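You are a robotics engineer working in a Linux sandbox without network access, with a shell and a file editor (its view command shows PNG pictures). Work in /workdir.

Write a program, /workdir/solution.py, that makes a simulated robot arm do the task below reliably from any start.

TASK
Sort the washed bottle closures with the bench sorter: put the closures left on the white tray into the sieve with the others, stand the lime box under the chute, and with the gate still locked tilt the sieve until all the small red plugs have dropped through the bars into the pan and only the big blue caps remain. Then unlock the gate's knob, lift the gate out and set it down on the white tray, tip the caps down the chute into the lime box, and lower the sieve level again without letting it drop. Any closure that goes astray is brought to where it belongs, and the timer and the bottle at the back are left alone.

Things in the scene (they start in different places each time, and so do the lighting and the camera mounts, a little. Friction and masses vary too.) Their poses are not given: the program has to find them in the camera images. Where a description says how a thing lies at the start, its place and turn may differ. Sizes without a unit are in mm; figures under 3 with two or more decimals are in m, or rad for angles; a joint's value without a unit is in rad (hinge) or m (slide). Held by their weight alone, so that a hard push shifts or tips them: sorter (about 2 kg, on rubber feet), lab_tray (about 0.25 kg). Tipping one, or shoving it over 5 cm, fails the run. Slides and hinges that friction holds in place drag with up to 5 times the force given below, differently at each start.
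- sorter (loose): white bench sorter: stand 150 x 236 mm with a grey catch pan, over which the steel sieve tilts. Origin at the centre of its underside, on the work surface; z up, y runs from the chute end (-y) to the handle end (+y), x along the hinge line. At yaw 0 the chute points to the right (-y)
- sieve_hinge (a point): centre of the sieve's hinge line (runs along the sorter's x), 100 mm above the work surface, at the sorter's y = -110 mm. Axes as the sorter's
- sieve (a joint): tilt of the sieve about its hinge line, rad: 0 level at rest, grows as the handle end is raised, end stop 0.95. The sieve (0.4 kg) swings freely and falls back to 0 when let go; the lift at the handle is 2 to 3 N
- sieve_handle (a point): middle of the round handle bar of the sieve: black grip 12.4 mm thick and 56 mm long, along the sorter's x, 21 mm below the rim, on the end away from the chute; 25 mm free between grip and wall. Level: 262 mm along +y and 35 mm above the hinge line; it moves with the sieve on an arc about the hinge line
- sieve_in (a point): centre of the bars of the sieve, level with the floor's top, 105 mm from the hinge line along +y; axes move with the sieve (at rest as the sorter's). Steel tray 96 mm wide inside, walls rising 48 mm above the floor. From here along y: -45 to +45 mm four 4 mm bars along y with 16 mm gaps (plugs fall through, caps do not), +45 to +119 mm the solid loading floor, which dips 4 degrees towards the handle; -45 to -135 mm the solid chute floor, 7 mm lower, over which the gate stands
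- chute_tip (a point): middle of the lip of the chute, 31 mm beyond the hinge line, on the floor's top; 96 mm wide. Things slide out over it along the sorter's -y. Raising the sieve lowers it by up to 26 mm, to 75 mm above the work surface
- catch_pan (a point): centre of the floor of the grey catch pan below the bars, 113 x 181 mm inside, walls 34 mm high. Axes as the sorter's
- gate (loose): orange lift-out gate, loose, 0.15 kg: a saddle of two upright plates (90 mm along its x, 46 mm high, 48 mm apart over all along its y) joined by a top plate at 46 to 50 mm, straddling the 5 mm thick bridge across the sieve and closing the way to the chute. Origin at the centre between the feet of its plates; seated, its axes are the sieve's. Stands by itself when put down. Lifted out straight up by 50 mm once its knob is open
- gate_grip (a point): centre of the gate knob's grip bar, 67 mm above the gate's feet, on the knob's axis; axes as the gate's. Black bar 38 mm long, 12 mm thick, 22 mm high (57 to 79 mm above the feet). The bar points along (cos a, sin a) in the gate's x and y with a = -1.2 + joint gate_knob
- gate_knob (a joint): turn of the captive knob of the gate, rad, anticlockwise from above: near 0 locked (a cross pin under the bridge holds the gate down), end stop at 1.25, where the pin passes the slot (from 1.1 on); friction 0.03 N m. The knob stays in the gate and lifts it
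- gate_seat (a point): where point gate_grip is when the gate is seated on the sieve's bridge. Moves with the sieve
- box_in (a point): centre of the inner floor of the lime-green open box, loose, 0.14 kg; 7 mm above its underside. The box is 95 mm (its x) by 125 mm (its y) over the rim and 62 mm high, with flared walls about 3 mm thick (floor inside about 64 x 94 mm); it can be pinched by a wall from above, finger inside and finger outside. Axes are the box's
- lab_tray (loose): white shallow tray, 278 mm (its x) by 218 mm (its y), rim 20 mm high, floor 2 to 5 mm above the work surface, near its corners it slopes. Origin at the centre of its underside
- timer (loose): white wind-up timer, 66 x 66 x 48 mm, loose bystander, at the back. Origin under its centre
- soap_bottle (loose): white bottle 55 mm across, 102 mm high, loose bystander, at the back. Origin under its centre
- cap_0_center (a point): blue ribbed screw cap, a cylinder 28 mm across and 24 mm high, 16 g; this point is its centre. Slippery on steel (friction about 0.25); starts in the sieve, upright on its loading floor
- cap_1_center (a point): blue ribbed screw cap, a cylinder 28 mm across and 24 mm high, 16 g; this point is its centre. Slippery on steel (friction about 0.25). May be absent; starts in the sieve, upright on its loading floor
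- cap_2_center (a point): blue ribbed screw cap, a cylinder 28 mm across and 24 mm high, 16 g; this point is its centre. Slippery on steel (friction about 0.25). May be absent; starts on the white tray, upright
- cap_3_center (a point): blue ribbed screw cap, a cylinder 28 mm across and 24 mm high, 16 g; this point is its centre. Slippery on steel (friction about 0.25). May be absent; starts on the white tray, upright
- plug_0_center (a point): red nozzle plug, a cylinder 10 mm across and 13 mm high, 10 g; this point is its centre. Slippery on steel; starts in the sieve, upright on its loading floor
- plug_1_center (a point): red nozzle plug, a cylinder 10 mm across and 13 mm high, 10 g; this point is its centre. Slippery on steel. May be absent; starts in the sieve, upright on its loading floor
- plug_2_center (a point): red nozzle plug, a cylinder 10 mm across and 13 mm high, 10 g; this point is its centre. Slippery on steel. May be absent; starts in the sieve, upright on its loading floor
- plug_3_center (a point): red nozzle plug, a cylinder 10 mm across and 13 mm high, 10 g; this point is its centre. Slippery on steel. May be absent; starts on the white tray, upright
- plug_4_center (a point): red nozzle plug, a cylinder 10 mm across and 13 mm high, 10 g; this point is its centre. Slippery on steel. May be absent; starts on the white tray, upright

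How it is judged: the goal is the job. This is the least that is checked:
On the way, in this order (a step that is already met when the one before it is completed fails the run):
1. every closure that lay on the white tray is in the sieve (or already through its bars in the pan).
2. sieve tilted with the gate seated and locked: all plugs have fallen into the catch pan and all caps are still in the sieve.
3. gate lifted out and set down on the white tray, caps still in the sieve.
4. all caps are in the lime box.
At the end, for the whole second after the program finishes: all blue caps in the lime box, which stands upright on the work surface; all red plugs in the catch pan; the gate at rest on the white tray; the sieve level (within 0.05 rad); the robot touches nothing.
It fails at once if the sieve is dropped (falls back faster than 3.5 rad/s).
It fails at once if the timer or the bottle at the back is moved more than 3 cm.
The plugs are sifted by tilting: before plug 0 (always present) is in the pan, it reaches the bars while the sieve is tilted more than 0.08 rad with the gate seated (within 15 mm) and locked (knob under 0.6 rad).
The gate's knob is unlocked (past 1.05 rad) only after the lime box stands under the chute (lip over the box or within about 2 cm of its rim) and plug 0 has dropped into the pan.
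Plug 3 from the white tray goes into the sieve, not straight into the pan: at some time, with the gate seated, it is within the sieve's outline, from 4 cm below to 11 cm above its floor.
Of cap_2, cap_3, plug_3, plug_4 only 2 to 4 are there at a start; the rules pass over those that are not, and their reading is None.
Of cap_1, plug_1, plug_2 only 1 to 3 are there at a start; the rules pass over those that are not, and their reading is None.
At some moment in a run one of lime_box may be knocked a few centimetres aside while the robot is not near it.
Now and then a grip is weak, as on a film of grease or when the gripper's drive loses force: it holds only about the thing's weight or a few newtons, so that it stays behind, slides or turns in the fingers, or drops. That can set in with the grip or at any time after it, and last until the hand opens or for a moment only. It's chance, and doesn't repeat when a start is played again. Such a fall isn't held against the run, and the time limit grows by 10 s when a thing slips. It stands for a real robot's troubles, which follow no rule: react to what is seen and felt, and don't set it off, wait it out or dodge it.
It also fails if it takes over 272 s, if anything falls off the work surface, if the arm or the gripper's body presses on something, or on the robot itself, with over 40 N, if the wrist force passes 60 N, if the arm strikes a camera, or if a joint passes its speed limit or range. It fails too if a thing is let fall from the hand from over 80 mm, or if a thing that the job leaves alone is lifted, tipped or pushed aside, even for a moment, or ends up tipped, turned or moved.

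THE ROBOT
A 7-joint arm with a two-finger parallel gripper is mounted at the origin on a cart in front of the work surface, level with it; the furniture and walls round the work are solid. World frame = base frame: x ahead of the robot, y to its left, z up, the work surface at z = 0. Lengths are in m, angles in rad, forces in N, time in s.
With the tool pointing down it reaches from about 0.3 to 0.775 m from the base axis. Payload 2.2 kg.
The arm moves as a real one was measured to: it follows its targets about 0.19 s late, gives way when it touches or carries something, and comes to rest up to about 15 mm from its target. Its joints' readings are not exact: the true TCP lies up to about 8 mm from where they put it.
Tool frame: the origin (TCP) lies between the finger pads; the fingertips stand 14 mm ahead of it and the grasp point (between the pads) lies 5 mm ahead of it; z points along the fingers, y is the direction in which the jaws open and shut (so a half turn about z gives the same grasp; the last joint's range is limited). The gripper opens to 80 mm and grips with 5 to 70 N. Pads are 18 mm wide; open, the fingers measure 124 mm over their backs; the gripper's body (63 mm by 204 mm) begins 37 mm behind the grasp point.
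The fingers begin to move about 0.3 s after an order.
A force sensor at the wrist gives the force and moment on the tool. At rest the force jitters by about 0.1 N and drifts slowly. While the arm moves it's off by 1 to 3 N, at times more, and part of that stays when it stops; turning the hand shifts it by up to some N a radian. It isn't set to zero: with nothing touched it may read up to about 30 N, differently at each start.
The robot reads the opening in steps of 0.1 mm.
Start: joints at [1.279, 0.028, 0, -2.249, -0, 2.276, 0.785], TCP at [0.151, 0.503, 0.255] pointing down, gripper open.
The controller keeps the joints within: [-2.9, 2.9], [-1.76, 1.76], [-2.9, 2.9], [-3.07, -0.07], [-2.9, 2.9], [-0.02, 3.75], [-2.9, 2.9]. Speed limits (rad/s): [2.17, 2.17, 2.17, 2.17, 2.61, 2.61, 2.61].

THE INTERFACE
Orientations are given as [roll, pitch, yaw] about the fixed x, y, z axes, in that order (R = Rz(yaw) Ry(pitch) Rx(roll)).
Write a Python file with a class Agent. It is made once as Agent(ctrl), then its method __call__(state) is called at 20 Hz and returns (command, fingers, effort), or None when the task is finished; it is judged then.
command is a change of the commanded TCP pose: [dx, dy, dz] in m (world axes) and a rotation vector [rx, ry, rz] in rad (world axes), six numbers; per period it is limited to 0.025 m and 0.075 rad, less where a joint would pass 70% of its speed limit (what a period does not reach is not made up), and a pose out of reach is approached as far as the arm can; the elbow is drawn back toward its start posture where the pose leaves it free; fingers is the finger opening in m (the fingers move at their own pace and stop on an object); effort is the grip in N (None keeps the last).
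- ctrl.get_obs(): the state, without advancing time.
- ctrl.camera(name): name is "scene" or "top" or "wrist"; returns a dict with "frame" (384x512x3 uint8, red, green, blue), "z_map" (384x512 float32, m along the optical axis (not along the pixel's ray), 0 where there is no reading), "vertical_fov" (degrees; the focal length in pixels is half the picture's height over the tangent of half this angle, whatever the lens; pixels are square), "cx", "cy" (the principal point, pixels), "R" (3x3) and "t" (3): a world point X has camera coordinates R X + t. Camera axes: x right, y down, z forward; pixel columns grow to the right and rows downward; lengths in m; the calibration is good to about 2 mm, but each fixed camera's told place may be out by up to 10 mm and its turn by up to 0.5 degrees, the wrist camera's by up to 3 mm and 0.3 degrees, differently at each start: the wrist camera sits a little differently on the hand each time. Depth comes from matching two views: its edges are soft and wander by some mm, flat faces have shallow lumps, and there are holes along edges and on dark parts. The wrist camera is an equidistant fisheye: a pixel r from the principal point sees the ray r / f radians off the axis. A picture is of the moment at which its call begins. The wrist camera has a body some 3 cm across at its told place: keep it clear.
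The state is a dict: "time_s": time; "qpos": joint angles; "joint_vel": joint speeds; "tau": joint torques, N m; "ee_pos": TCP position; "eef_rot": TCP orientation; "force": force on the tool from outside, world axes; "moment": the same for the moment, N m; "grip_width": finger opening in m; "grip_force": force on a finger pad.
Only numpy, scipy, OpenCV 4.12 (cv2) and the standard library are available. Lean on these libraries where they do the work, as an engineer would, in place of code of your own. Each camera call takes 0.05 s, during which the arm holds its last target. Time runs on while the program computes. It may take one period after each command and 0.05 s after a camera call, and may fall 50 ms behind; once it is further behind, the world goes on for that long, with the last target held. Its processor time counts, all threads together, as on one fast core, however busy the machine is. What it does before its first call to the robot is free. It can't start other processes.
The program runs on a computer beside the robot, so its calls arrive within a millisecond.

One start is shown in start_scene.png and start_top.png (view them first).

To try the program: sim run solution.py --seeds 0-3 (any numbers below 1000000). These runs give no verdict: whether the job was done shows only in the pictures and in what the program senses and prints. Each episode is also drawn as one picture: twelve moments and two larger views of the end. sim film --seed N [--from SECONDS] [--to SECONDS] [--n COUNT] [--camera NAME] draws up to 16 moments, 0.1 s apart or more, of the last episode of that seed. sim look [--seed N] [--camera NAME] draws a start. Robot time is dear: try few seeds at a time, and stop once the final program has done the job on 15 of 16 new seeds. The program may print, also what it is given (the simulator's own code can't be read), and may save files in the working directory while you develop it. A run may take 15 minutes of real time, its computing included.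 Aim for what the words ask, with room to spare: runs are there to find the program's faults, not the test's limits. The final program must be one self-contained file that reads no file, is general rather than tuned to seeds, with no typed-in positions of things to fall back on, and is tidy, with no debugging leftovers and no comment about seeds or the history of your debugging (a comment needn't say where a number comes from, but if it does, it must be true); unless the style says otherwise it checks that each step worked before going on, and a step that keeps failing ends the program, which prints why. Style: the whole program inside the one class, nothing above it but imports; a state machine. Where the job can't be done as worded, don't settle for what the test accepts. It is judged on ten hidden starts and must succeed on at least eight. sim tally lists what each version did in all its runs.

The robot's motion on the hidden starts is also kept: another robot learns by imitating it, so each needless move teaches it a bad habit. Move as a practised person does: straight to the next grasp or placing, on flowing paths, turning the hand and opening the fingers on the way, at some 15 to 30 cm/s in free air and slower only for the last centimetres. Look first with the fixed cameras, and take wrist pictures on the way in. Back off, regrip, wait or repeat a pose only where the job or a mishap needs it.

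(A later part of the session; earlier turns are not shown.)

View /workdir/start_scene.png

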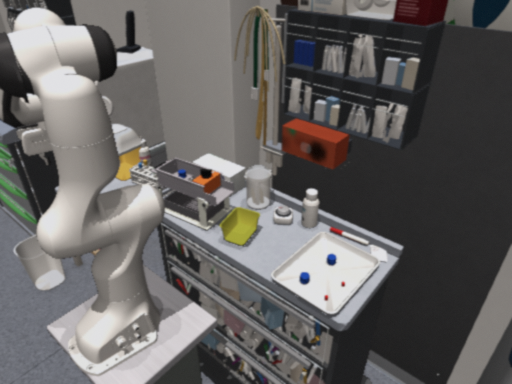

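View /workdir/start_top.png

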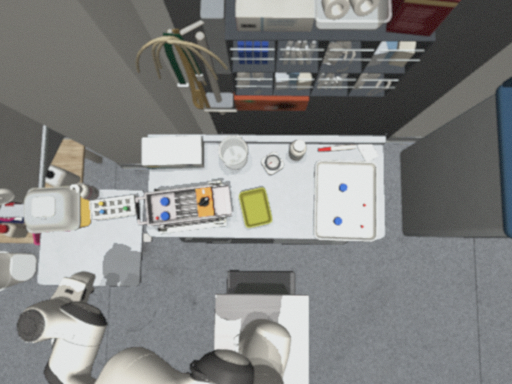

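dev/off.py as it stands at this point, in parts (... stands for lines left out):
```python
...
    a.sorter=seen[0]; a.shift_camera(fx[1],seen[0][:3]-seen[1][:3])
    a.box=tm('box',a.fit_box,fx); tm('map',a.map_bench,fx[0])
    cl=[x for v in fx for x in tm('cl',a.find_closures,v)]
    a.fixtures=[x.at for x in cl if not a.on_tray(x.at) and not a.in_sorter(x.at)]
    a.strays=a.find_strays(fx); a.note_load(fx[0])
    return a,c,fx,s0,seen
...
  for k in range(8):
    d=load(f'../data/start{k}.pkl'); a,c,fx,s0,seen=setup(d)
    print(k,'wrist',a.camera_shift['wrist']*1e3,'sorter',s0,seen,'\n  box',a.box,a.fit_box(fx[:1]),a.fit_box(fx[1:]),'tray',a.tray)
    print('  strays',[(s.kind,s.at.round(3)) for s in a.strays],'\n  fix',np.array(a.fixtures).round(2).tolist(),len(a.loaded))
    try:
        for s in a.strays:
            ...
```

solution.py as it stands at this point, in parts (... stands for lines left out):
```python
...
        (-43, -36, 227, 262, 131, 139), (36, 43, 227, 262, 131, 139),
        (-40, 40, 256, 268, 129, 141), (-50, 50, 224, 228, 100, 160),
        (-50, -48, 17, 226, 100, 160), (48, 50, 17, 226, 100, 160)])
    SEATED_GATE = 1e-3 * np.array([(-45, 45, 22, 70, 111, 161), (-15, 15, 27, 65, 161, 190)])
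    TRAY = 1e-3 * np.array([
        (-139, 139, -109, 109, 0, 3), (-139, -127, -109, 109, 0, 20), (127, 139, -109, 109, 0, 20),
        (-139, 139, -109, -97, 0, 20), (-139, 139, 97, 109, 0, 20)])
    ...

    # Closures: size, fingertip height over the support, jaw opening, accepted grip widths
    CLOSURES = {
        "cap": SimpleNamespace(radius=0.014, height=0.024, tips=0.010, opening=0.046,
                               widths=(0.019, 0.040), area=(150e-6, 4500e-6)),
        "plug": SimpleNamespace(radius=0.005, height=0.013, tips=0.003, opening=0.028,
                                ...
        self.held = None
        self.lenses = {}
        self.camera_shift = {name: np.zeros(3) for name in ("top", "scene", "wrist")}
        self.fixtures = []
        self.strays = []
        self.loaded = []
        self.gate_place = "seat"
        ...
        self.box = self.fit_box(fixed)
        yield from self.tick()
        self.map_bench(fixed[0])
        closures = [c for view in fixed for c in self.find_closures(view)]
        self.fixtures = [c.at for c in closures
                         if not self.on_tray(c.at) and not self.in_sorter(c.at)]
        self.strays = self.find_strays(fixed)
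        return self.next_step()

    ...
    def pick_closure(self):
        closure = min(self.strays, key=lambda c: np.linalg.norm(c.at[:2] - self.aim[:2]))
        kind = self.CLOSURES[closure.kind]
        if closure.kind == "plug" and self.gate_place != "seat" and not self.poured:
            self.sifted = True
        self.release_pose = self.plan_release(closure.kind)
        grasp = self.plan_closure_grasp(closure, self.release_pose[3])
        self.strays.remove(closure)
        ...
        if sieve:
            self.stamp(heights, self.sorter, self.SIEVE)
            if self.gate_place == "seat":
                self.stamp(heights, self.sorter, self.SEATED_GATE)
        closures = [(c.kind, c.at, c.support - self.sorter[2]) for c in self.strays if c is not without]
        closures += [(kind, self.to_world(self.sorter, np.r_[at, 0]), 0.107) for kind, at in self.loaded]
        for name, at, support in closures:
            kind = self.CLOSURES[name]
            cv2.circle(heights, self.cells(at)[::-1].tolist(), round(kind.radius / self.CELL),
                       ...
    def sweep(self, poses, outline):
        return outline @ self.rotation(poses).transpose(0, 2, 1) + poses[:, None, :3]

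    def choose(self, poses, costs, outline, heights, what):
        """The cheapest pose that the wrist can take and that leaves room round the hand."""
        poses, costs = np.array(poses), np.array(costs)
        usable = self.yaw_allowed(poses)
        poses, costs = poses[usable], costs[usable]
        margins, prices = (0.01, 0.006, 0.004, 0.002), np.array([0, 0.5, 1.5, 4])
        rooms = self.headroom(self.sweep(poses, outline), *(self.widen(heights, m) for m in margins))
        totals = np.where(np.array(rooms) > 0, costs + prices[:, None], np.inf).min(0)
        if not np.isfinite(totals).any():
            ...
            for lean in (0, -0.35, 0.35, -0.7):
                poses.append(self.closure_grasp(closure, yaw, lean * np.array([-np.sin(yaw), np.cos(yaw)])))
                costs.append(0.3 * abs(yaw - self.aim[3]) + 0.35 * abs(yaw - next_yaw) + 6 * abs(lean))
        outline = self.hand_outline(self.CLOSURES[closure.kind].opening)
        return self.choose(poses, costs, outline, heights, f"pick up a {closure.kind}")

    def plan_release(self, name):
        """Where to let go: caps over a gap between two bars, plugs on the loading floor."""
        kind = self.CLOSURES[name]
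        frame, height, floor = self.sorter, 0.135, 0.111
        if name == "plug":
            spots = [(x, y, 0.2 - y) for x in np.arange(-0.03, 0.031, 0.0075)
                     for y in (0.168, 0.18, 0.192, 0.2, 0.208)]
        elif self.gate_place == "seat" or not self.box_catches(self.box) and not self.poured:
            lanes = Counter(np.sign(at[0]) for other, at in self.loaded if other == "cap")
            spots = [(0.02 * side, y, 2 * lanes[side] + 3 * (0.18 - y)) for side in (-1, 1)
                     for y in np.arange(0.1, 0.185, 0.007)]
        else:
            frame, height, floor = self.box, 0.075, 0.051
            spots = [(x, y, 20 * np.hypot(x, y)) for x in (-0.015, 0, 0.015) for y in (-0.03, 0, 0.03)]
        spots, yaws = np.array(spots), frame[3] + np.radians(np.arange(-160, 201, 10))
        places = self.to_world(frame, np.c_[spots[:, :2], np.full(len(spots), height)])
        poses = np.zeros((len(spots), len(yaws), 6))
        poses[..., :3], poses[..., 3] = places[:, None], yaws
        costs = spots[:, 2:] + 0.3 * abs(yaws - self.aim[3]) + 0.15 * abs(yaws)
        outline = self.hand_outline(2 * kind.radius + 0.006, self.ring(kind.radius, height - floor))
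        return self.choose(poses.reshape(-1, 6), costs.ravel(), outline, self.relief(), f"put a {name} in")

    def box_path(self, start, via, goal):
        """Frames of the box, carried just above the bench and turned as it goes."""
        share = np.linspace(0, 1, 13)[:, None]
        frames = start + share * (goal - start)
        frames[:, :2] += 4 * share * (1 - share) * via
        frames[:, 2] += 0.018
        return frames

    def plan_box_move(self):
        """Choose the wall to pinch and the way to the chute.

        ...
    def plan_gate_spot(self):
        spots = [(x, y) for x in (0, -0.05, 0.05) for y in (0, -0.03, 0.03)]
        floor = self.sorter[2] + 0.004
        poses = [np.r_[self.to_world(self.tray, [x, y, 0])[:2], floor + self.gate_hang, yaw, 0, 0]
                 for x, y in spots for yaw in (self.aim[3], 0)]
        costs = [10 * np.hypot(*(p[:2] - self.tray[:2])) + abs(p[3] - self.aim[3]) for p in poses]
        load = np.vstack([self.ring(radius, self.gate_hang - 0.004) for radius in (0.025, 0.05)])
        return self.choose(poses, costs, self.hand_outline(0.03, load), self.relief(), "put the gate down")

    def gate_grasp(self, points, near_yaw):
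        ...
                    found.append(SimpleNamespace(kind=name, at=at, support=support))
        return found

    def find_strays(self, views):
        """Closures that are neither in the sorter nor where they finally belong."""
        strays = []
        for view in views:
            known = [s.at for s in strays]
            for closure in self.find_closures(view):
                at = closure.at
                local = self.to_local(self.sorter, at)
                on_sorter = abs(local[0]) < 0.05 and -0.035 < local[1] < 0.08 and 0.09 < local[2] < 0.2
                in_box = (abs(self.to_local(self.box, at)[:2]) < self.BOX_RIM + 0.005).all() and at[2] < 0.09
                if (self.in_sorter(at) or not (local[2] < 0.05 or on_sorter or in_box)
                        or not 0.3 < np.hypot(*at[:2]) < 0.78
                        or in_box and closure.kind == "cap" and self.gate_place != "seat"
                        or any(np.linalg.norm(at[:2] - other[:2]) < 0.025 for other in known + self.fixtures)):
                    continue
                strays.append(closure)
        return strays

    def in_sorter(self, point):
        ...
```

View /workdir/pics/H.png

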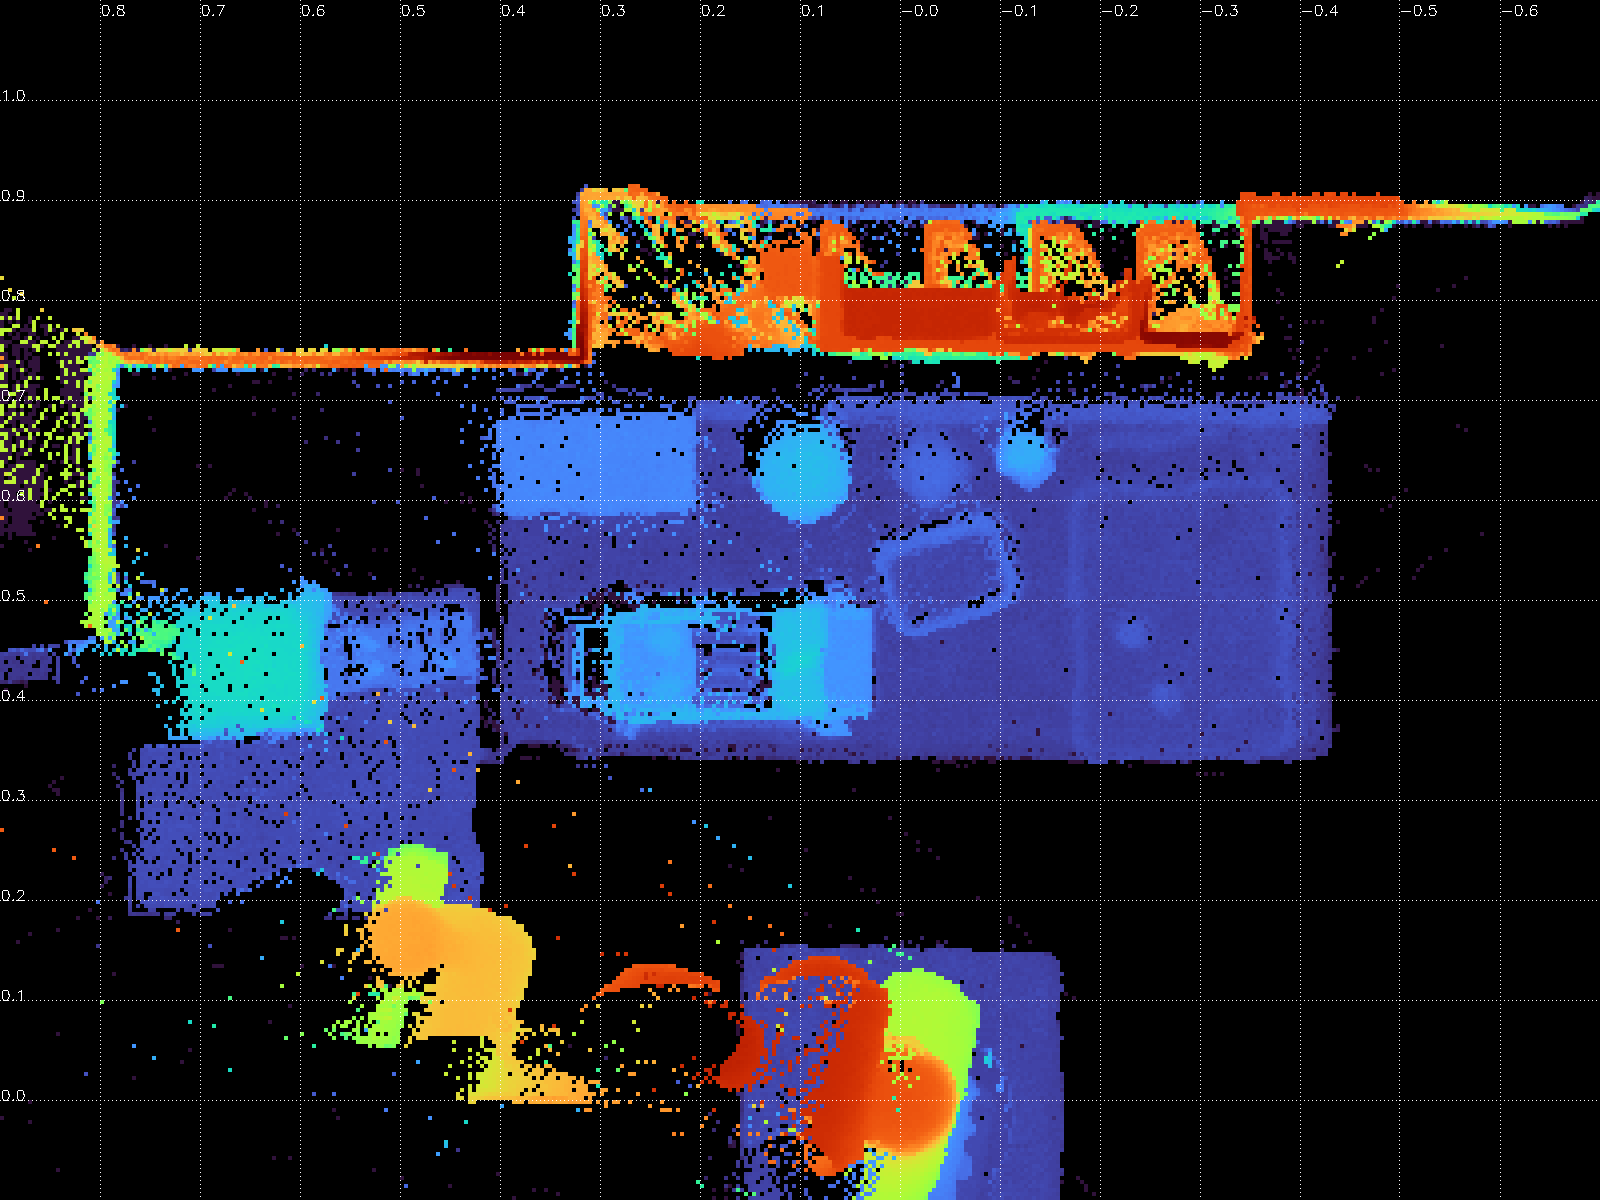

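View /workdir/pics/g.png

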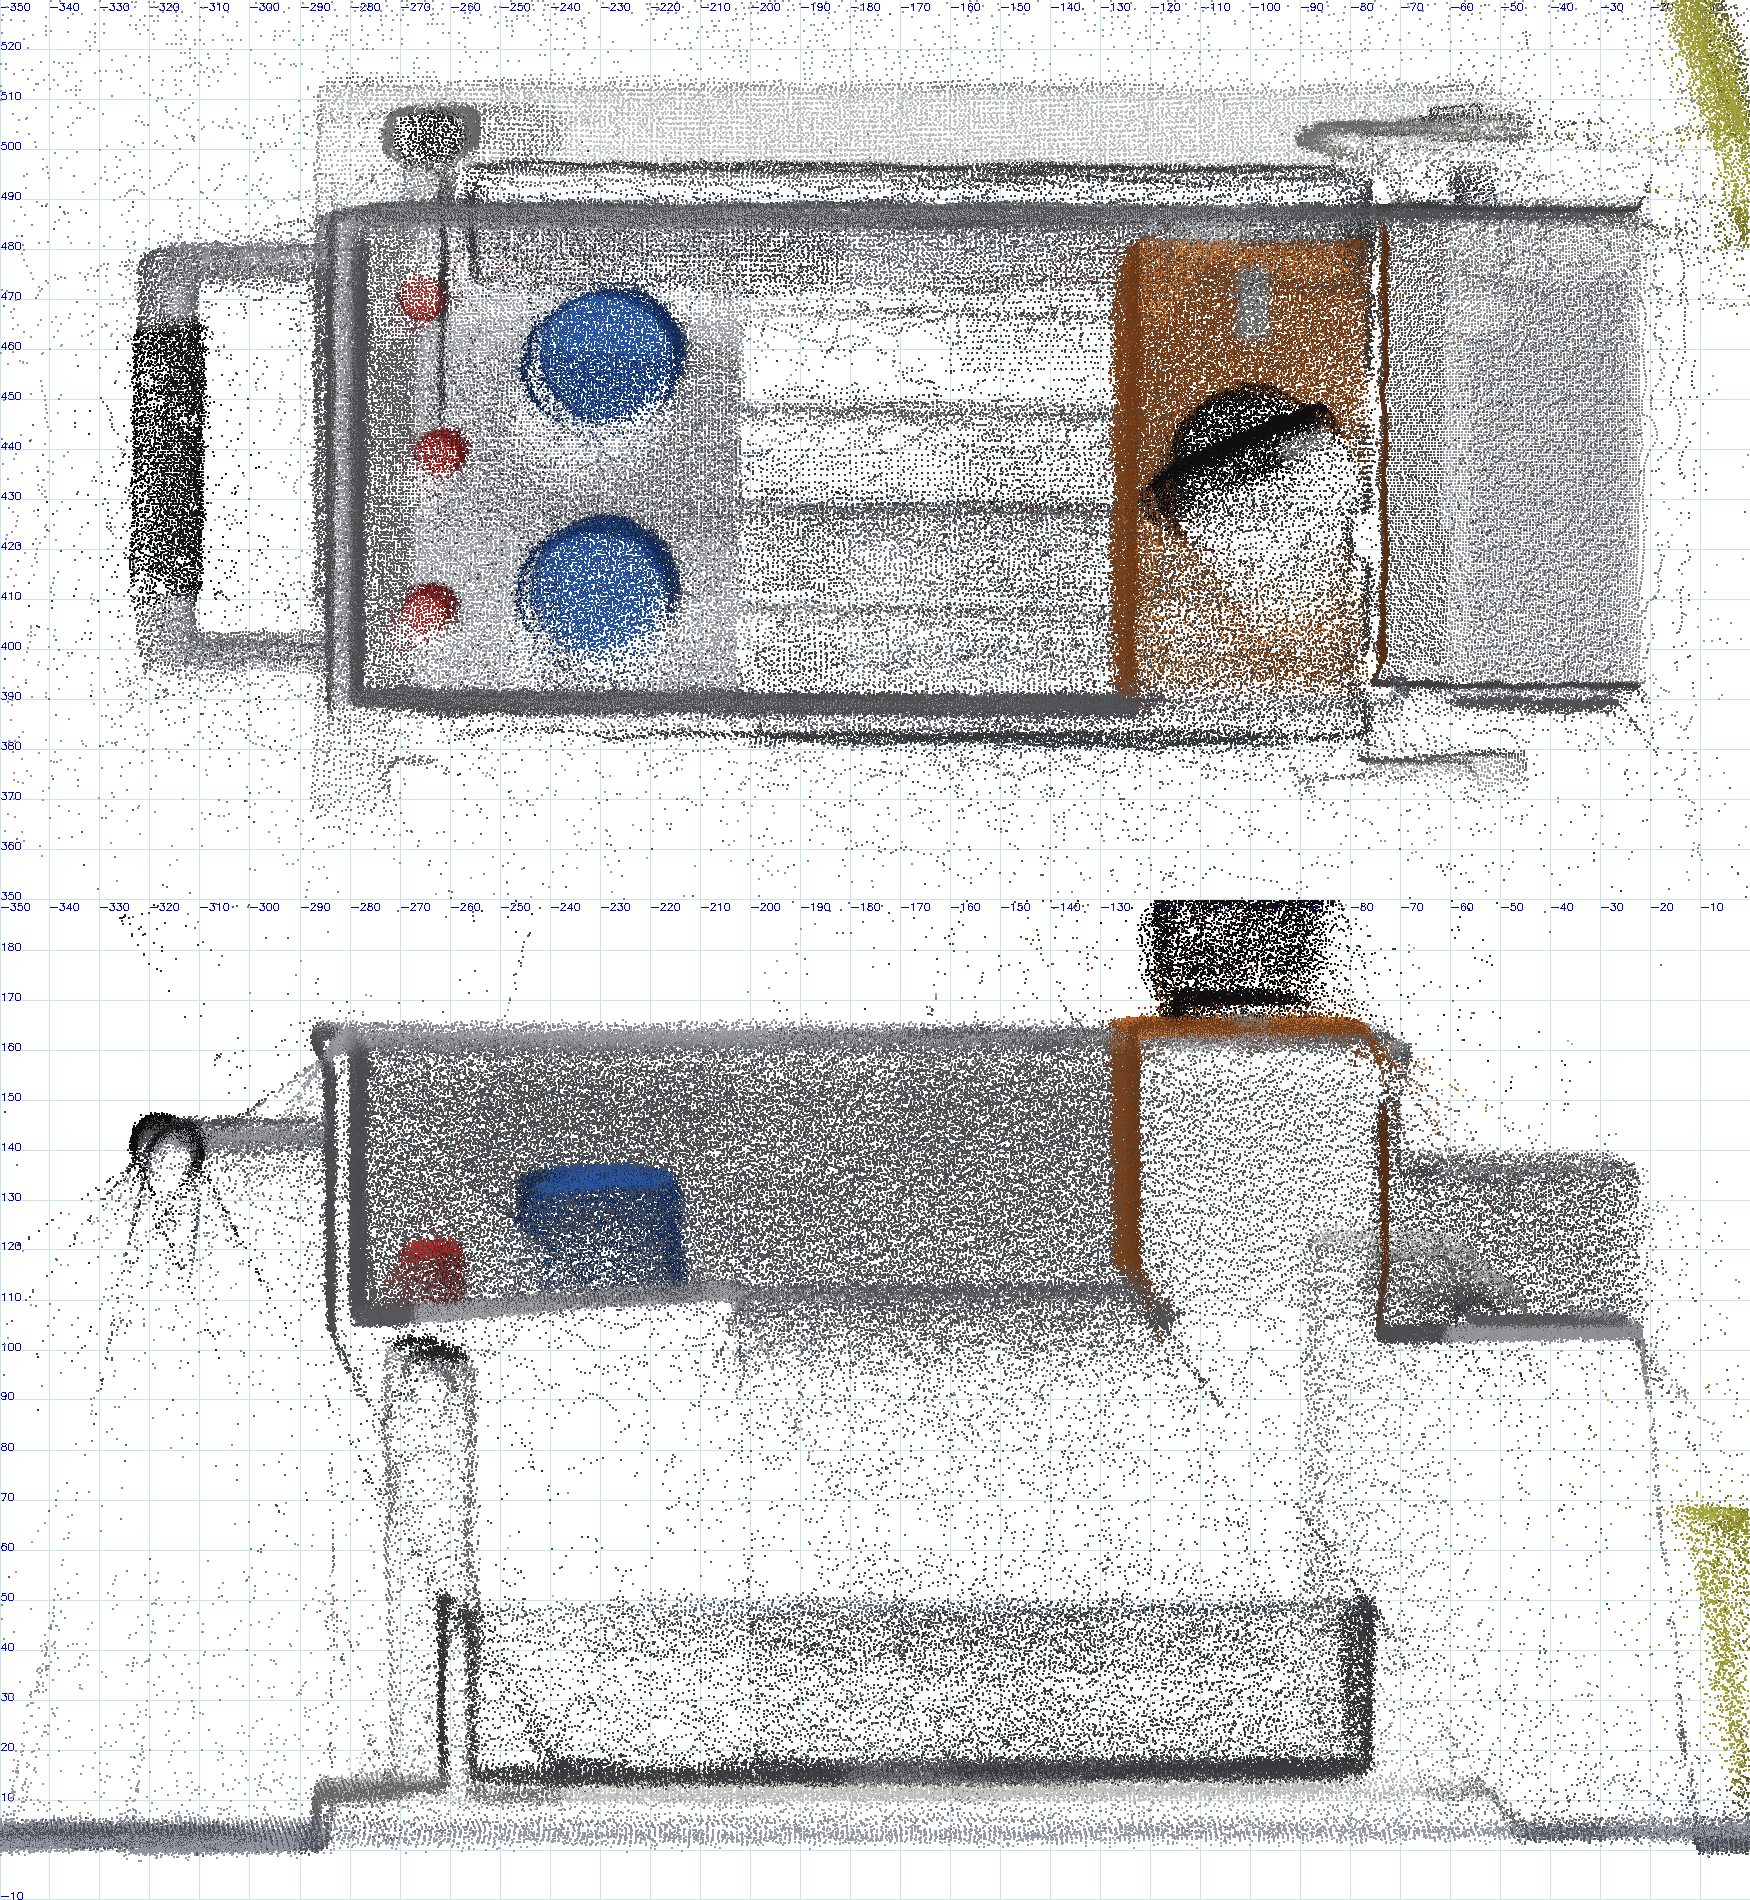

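```bash
cd /workdir; cat > dev/ed.py <<'E'
def edit(*pairs,path='/workdir/solution.py'):
    s=open(path).read()
    for a,b in pairs:
        if isinstance(a,tuple):
            assert s.count(a[0])==1,(s.count(a[0]),a); i=s.index(a[0]); j=s.index(a[1],i+1); s=s[:i]+b+s[j:]
        else:
            assert s.count(a)==1,(s.count(a),a); s=s.replace(a,b)
    open(path,'w').write(s)
E
cd dev; python3 - <<'E'
from ed import edit
edit(
('''    SEATED_GATE = 1e-3 * np.array([(-45, 45, 22, 70, 111, 161), (-15, 15, 27, 65, 161, 190)])
''','''    SEATED_GATE = 1e-3 * np.array([(-45, 45, 22, 70, 111, 161)])
    KNOB_BAR = 1e-3 * np.array([(-19, 19, -6, 6, 168, 190)])
'''),
('''                self.stamp(heights, self.sorter, self.SEATED_GATE)
''','''                self.stamp(heights, self.sorter, self.SEATED_GATE)
                knob = self.pose_from(self.sorter, self.pose(self.KNOB, self.KNOB_LOCKED))
                self.stamp(heights, knob, self.KNOB_BAR)
'''),
('''        if closure.kind == "plug" and self.gate_place != "seat" and not self.poured:
            self.sifted = True
''',''),
('tips=0.010','tips=0.011'),
(('    def plan_release','    def box_path'),'''    def plan_release(self, name):
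        """Where to let go: plugs on the loading floor, caps in line with a gap between two bars.

        Once the gate is out and the box in place, a cap goes straight into the box.
        """
        kind = self.CLOSURES[name]
        frame, floor = self.sorter, 0.111
        if name == "plug":
            spots = [(x, y, 0.136, 5 * (0.21 - y)) for x in np.arange(-0.03, 0.031, 0.0075)
                     for y in (0.168, 0.18, 0.192, 0.2, 0.208)]
            spots += [(x, y, 0.15, cost + 1.2) for x, y, _, cost in spots]
        elif self.gate_place == "seat" or not (self.poured or self.box_catches(self.box)):
            caps = np.array([at[0] for other, at in self.loaded if other == "cap"])
            spots = [(x, y, z, 2 * (abs(caps - x) < 0.012).sum() + 2 * (abs(caps - x) < 0.028).sum()
                      + 3 * (0.18 - y) + 60 * (z - 0.136))
                     for x in (-0.018, 0, 0.018) for y in (0.11, 0.125, 0.135, 0.142, 0.17, 0.18)
                     for z in (0.136, 0.149, 0.165)]
        else:
            frame, floor = self.box, 0.05
            spots = [(x, y, 0.075, 20 * np.hypot(x, y)) for x in (-0.015, 0, 0.015) for y in (-0.03, 0, 0.03)]
        spots = np.array(spots)
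        yaws = frame[3] + np.radians(np.add.outer((-90, 0, 90, 180), (-45, -27, -20, 0, 20, 27)).ravel())
        poses = np.zeros((len(spots), len(yaws), 6))
        poses[..., :3], poses[..., 3] = self.to_world(frame, spots[:, :3])[:, None], yaws
        poses = poses.reshape(-1, 6)
        costs = spots[:, 3:] + 0.3 * abs(yaws - self.aim[3]) + 0.15 * abs(yaws)
        points = self.sweep(poses, self.hand_outline(2 * kind.radius + 0.006, self.ring(kind.radius, 0)))
        points[:, -10:, 2] = frame[2] + floor
        return self.choose(poses, costs.ravel(), points, self.relief(), f"put a {name} in")

'''),
(('    def choose(','        margins, prices'),'''    def choose(self, poses, costs, points, heights, what):
        """The cheapest pose that the wrist can take and whose `points` have room round them."""
        costs = np.where(self.yaw_allowed(poses), costs, np.inf)
'''),
('self.headroom(self.sweep(poses, outline), *(self.widen','self.headroom(points, *(self.widen'),
('''        outline = self.hand_outline(self.CLOSURES[closure.kind].opening)
        return self.choose(poses, costs, outline, heights,''','''        poses = np.array(poses)
        points = self.sweep(poses, self.hand_outline(self.CLOSURES[closure.kind].opening))
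        return self.choose(poses, costs, points, heights,'''),
('''        poses = [np.r_[self.to_world(self.tray, [x, y, 0])[:2], floor + self.gate_hang, yaw, 0, 0]
                 for x, y in spots for yaw in (self.aim[3], 0)]''','''        poses = np.array([np.r_[self.to_world(self.tray, [x, y, 0])[:2], floor + self.gate_hang, yaw, 0, 0]
                          for x, y in spots for yaw in (self.aim[3], 0)])'''),
('''        return self.choose(poses, costs, self.hand_outline(0.03, load), self.relief(), "put the gate down")''',
'''        points = self.sweep(poses, self.hand_outline(0.03, load))
        return self.choose(poses, costs, points, self.relief(), "put the gate down")'''),
(('        closures = [c for view in fixed for c in self.find_closures(view)]','        self.strays = self.find_strays(fixed)'),
'''        self.note_fixtures(fixed)
'''),
('        self.fixtures = []\n',''),
('''    def find_strays(self''','''    def note_fixtures(self, views):
        """Red and blue things that are no closures: all that starts outside tray and sorter."""
        points = np.vstack([self.cloud(view, view.cap | view.plug) for view in views])
        on_tray = (abs(self.to_local(self.tray, points)[:, :2]) < self.TRAY[0, [1, 3]]).all(1)
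        on_sorter = (abs(self.to_local(self.sorter, points)[:, :2] - [0, 0.11]) < [0.08, 0.15]).all(1)
        self.fixtures = points[~on_tray & ~on_sorter, :2]

    def find_strays(self'''),
('''                if (self.in_sorter(at) or not (local[2] < 0.05 or on_sorter or in_box)
                        or not 0.3 < np.hypot(*at[:2]) < 0.78
                        or in_box and closure.kind == "cap" and self.gate_place != "seat"
                        or any(np.linalg.norm(at[:2] - other[:2]) < 0.025 for other in known + self.fixtures)):
                    continue
                strays.append(closure)
''','''                on_bench = (local[2] < 0.04 and 0.3 < np.hypot(*at[:2]) < 0.78
                            and self.bench[tuple(self.cells(at))] < 0.025)
                home = self.in_sorter(at) or in_box and closure.kind == "cap" and self.gate_place != "seat"
                new = (np.linalg.norm(known - at[:2], axis=1) > 0.022).all()
                if (on_bench or on_sorter or in_box) and new and not home:
                    strays.append(closure)
'''),
('known = [s.at for s in strays]','known = np.vstack([self.fixtures] + [s.at[:2] for s in strays])'),
)
edit(("    a.fixtures=[x.at for x in cl if not a.on_tray(x.at) and not a.in_sorter(x.at)]","    a.note_fixtures(fx)"),("np.array(a.fixtures).round(2).tolist()","len(a.fixtures)"),path='off.py')
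E
OPENBLAS_NUM_THREADS=1 python3 off.py
```

```text
0 wrist [0.9021 2.2469 0.0166] sorter [0.4561 0.124  0.     0.0662] [array([0.4567, 0.1225, 0.0018, 0.0852]), array([0.4672, 0.119 , 0.0034, 0.0917])] 
  box [ 0.4863 -0.0547 -0.0003  1.3119] [ 0.484  -0.0515 -0.0007  1.2829] [ 0.4875 -0.056   0.0019  1.3198] tray [ 0.473  -0.271   0.0018  0.    ]
  strays [('cap', array([ 0.465, -0.308,  0.023])), ('plug', array([ 0.455, -0.226,  0.009])), ('plug', array([ 0.394, -0.316,  0.006]))] 
  fix 3079 3
    cap [0.018  0.142  0.149  0.4712] [ 0.5565 -0.      0.    ]
    plug [-0.03   0.18   0.136  0.   ] [ 0.0852 -0.      0.    ]
    plug [-0.0075  0.208   0.136   1.5708] [ 1.656 -0.    -0.   ]
   boxplan namespace(hold=array([-0.0425, -0.003 ,  0.054 , -1.5708,  0.    , -0.115 ]), goal=array([ 0.4634,  0.0443, -0.0003,  0.0852]), cost=np.float64(2.1688377418162217), via=array([0., 0.]))
{'look': 12, 'find': 33, 'fit': 31, 'box': 18, 'map': 83, 'cl': 4, 'rel': 25, 'gr': 11, 'pb': 6, 'trav': 4}
1 wrist [ 2.3186 -0.1106 -0.861 ] sorter [ 0.4654  0.087   0.     -0.0591] [array([ 0.4652,  0.087 ,  0.0025, -0.0545]), array([ 0.4564,  0.0956,  0.003 , -0.0158])] 
  box [ 0.4538 -0.0497 -0.0016 -1.4926] [ 0.4552 -0.0504 -0.002  -1.4469] [ 0.4533 -0.0494 -0.0007 -1.5222] tray [ 0.493  -0.267   0.0025 -0.0524]
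  strays [('cap', array([ 0.486, -0.228,  0.023])), ('plug', array([ 0.468, -0.311,  0.007]))] 
  fix 2861 4
    cap [0.     0.125  0.136  0.7854] [ 0.7309 -0.      0.    ]
    plug [0.0075 0.18   0.136  0.4712] [ 0.4167 -0.      0.    ]
   boxplan namespace(hold=array([0.0425, 0.003 , 0.054 , 1.5708, 0.    , 0.115 ]), goal=array([ 0.461 ,  0.0086, -0.0016, -3.1961]), cost=np.float64(2.6453264478515193), via=array([0., 0.]))
{'look': 10, 'find': 29, 'fit': 27, 'box': 17, 'map': 80, 'cl': 4, 'rel': 34, 'gr': 11, 'pb': 6, 'trav': 4}
2 wrist [-0.4528 -0.0235  0.6444] sorter [0.4479 0.1262 0.     0.0127] [array([ 0.4467,  0.1265, -0.0019,  0.0188]), array([0.4468, 0.1401, 0.0002, 0.0291])] 
  box [ 0.4695 -0.0361 -0.0023 -1.2368] [ 0.4684 -0.037  -0.0027 -1.2119] [ 0.4697 -0.0358 -0.0008 -1.2426] tray [ 0.481  -0.299  -0.0019  0.    ]
  strays [('cap', array([ 0.469, -0.342,  0.025])), ('cap', array([ 0.405, -0.356,  0.023])), ('plug', array([ 0.47 , -0.239,  0.014])), ('plug', array([ 0.398, -0.246,  0.009]))] 
  fix 3533 5
    cap [0.     0.125  0.136  0.7854] [ 0.8042 -0.      0.    ]
   MISHAP no room for the hand to put a cap in
{'look': 5, 'find': 26, 'fit': 24, 'box': 18, 'map': 80, 'cl': 4, 'rel': 14, 'gr': 11, 'pb': 6, 'trav': 4}
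3 wrist [ 0.9434 -0.8365  0.9059] sorter [ 0.4391  0.0584  0.     -0.013 ] [array([ 0.439 ,  0.0567,  0.0015, -0.0083]), array([0.4358, 0.0579, 0.0026, 0.0231])] 
  box [ 0.5237 -0.0477 -0.0009  0.2996] [ 0.5244 -0.0475 -0.0013  0.2961] [ 0.5235 -0.0477  0.005   0.3046] tray [ 0.481  -0.283   0.0015  0.0524]
  strays [('cap', array([ 0.469, -0.229,  0.028])), ('cap', array([ 0.405, -0.26 ,  0.023])), ('plug', array([ 0.465, -0.328,  0.006])), ('plug', array([ 0.391, -0.325,  0.009]))] 
  fix 3028 5
    cap [-0.      0.125   0.136   0.7854] [ 1.0389 -0.      0.    ]
   MISHAP no room for the hand to put a cap in
{'look': 4, 'find': 29, 'fit': 26, 'box': 17, 'map': 80, 'cl': 3, 'rel': 14, 'gr': 11, 'pb': 6, 'trav': 4}
4 wrist [ 0.0361 -0.8286  1.3511] sorter [0.4912 0.1227 0.     0.1161] [array([ 0.491 ,  0.1224, -0.0004,  0.1155]), array([0.4901, 0.1351, 0.0027, 0.1105])] 
  box [ 0.4232  0.0196 -0.0003 -0.4124] [ 0.4222  0.0216 -0.0004 -0.4033] [ 0.4236  0.0188 -0.0001 -0.4116] tray [ 0.485  -0.279  -0.0004  0.0524]
  strays [('cap', array([ 0.392, -0.342,  0.023])), ('plug', array([ 0.465, -0.329,  0.008])), ('plug', array([ 0.456, -0.233,  0.006]))] 
  fix 3316 3
    cap [0.018  0.18   0.149  0.3491] [ 0.4646  0.1568 -0.3129]
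    plug [-0.0075  0.2     0.15    1.5708] [ 1.6863 -0.     -0.    ]
    plug [0.0075 0.2    0.15   1.0996] [ 1.2151 -0.      0.    ]
   boxplan namespace(hold=array([0.0425, 0.003 , 0.054 , 1.5708, 0.    , 0.115 ]), goal=array([ 0.5   ,  0.0445, -0.0003, -3.0261]), cost=np.float64(3.5595208203843716), via=array([ 0.0046, -0.0397]))
{'look': 5, 'find': 30, 'fit': 25, 'box': 16, 'map': 80, 'cl': 3, 'rel': 31, 'gr': 11, 'pb': 7, 'trav': 4}
5 wrist [-0.4148  0.1341 -2.8691] sorter [0.487  0.1415 0.     0.1394] [array([0.4854, 0.1411, 0.0029, 0.1143]), array([0.481 , 0.1402, 0.0006, 0.1245])] 
  box [ 0.4504 -0.0003  0.0005 -0.5629] [ 0.4471 -0.002  -0.0003 -0.5593] [ 0.4517 -0.0003  0.0035 -0.5651] tray [ 0.469  -0.267   0.0029  0.    ]
  strays [('cap', array([ 0.459, -0.308,  0.019])), ('plug', array([ 0.446, -0.222,  0.006]))] 
  fix 3423 3
    cap [0.018  0.17   0.136  0.3491] [ 0.4634 -0.      0.    ]
    plug [0.0075 0.2    0.136  1.5708] [ 1.6851 -0.     -0.    ]
   boxplan namespace(hold=array([0.0425, 0.003 , 0.054 , 1.5708, 0.    , 0.115 ]), goal=array([ 0.4943,  0.0631,  0.0005, -3.0273]), cost=np.float64(3.4096507030345786), via=array([0., 0.]))
{'look': 4, 'find': 27, 'fit': 24, 'box': 17, 'map': 79, 'cl': 3, 'rel': 25, 'gr': 11, 'pb': 6, 'trav': 3}
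6 wrist [-1.5535 -0.4864 -2.4708] sorter [ 0.4353  0.0295  0.     -0.0388] [array([ 0.4337,  0.0297,  0.    , -0.0563]), array([ 0.4329,  0.0334,  0.001 , -0.0432])] 
  box [ 0.4947 -0.0615 -0.0016 -1.0968] [ 0.4933 -0.0612 -0.0015 -1.1015] [ 0.4954 -0.0624 -0.0025 -1.0923] tray [ 0.477  -0.295   0.     -0.0524]
  strays [('cap', array([ 0.464, -0.256,  0.026])), ('cap', array([ 0.397, -0.326,  0.021])), ('plug', array([ 0.452, -0.346,  0.007]))] 
  fix 3293 3
    cap [0.018  0.142  0.149  0.3491] [ 0.2928 -0.      0.    ]
    cap [-0.      0.11    0.136   1.2217] [ 1.1655 -0.      0.    ]
    plug [0.0225 0.18   0.15   0.    ] [-0.0563  0.      0.    ]
   boxplan namespace(hold=array([ 0.013 , -0.0575,  0.054 ,  0.    ,  0.115 ,  0.    ]), goal=array([ 0.4301, -0.0337, -0.0016, -1.6271]), cost=np.float64(0.5674928811596281), via=array([0., 0.]))
{'look': 4, 'find': 26, 'fit': 23, 'box': 17, 'map': 82, 'cl': 4, 'rel': 26, 'gr': 11, 'pb': 7, 'trav': 3}
7 wrist [ 0.1306  1.168  -0.2082] sorter [0.4469 0.0438 0.     0.0416] [array([0.4466, 0.0444, 0.0009, 0.0499]), array([0.4385, 0.0449, 0.0013, 0.0405])] 
  box [ 0.4515 -0.0956 -0.0013  1.4096] [ 0.4509 -0.096  -0.0016  1.4175] [ 0.4517 -0.0954  0.0001  1.4061] tray [ 0.481  -0.287   0.0009  0.    ]
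  strays [('cap', array([ 0.465, -0.331,  0.023])), ('plug', array([ 0.409, -0.231,  0.007]))] 
  fix 3009 4
    cap [-0.      0.125   0.136   1.2217] [ 1.2717 -0.      0.    ]
    plug [0.     0.2    0.15   1.5708] [ 1.6207 -0.     -0.    ]
   boxplan namespace(hold=array([-0.0425, -0.003 ,  0.054 , -1.5708,  0.    , -0.115 ]), goal=array([ 0.4505, -0.034 , -0.0013,  0.0499]), cost=np.float64(2.3004500254420854), via=array([0., 0.]))
{'look': 4, 'find': 29, 'fit': 29, 'box': 17, 'map': 81, 'cl': 4, 'rel': 29, 'gr': 11, 'pb': 7, 'trav': 4}
e [ 0.4366  0.0546  0.0031 -0.0057] 12 [('cap', array([-0.026,  0.175,  0.119])), ('cap', array([0.021, 0.174, 0.119])), ('plug', array([0.032, 0.212, 0.111])), ('plug', array([-0.03 ,  0.211,  0.111])), ('plug', array([0.001, 0.208, 0.111]))]
e [ 0.4369  0.0546  0.0032 -0.004 ] 7 [('cap', array([-0.026,  0.175,  0.119])), ('cap', array([0.021, 0.174, 0.119])), ('plug', array([0.032, 0.212, 0.111])), ('plug', array([-0.03 ,  0.211,  0.11 ])), ('plug', array([0.001, 0.208, 0.111]))]
a [ 0.4375  0.0546  0.0034 -0.0082] 11 [('cap', array([0.02 , 0.174, 0.12 ])), ('cap', array([-0.004,  0.468,  0.086])), ('cap', array([-0.026,  0.176,  0.119])), ('plug', array([0.031, 0.212, 0.111])), ('plug', array([0.001, 0.208, 0.111]))]
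b [ 0.4373  0.055   0.0029 -0.0076] 9 [('cap', array([0.019, 0.175, 0.12 ])), ('cap', array([-0.027,  0.176,  0.119])), ('plug', array([0.033, 0.209, 0.127])), ('plug', array([0.001, 0.209, 0.111])), ('plug', array([-0.031,  0.211,  0.11 ]))]
  knob [-0.0014  0.0476  0.1826 -1.1509  0.      0.    ] 0.013884135088389205
c [ 0.4386  0.0536  0.0028 -0.0075] 14 [('cap', array([0.019, 0.176, 0.119])), ('cap', array([-0.026,  0.176,  0.118])), ('plug', array([0.032, 0.206, 0.123])), ('plug', array([0.  , 0.21, 0.11])), ('plug', array([-0.032,  0.212,  0.109]))]
  knob [-0.0002  0.0468  0.1825 -1.151   0.      0.    ] 0.011646707426866243
d [ 0.4365  0.0605  0.0035 -0.0072] 22 [('cap', array([ 0.033, -0.287,  0.016])), ('cap', array([0.017, 0.166, 0.12 ])), ('cap', array([-0.028,  0.169,  0.119]))]
f [ 0.4397  0.0522  0.003  -0.0071] 16 [('plug', array([ 0.021, -0.388,  0.013]))]
  box [ 0.5237 -0.0477 -0.0009  0.2996] [ 0.5212 -0.053   0.0018  0.3209]
e [ 0.4369  0.0547  0.0032 -0.0042] 11 [('cap', array([-0.026,  0.175,  0.119])), ('cap', array([0.021, 0.174, 0.119])), ('plug', array([0.032, 0.212, 0.111])), ('plug', array([-0.03 ,  0.211,  0.11 ])), ('plug', array([0.001, 0.208, 0.111]))]
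```

View /workdir/pics/H.png

View /workdir/pics/g.png

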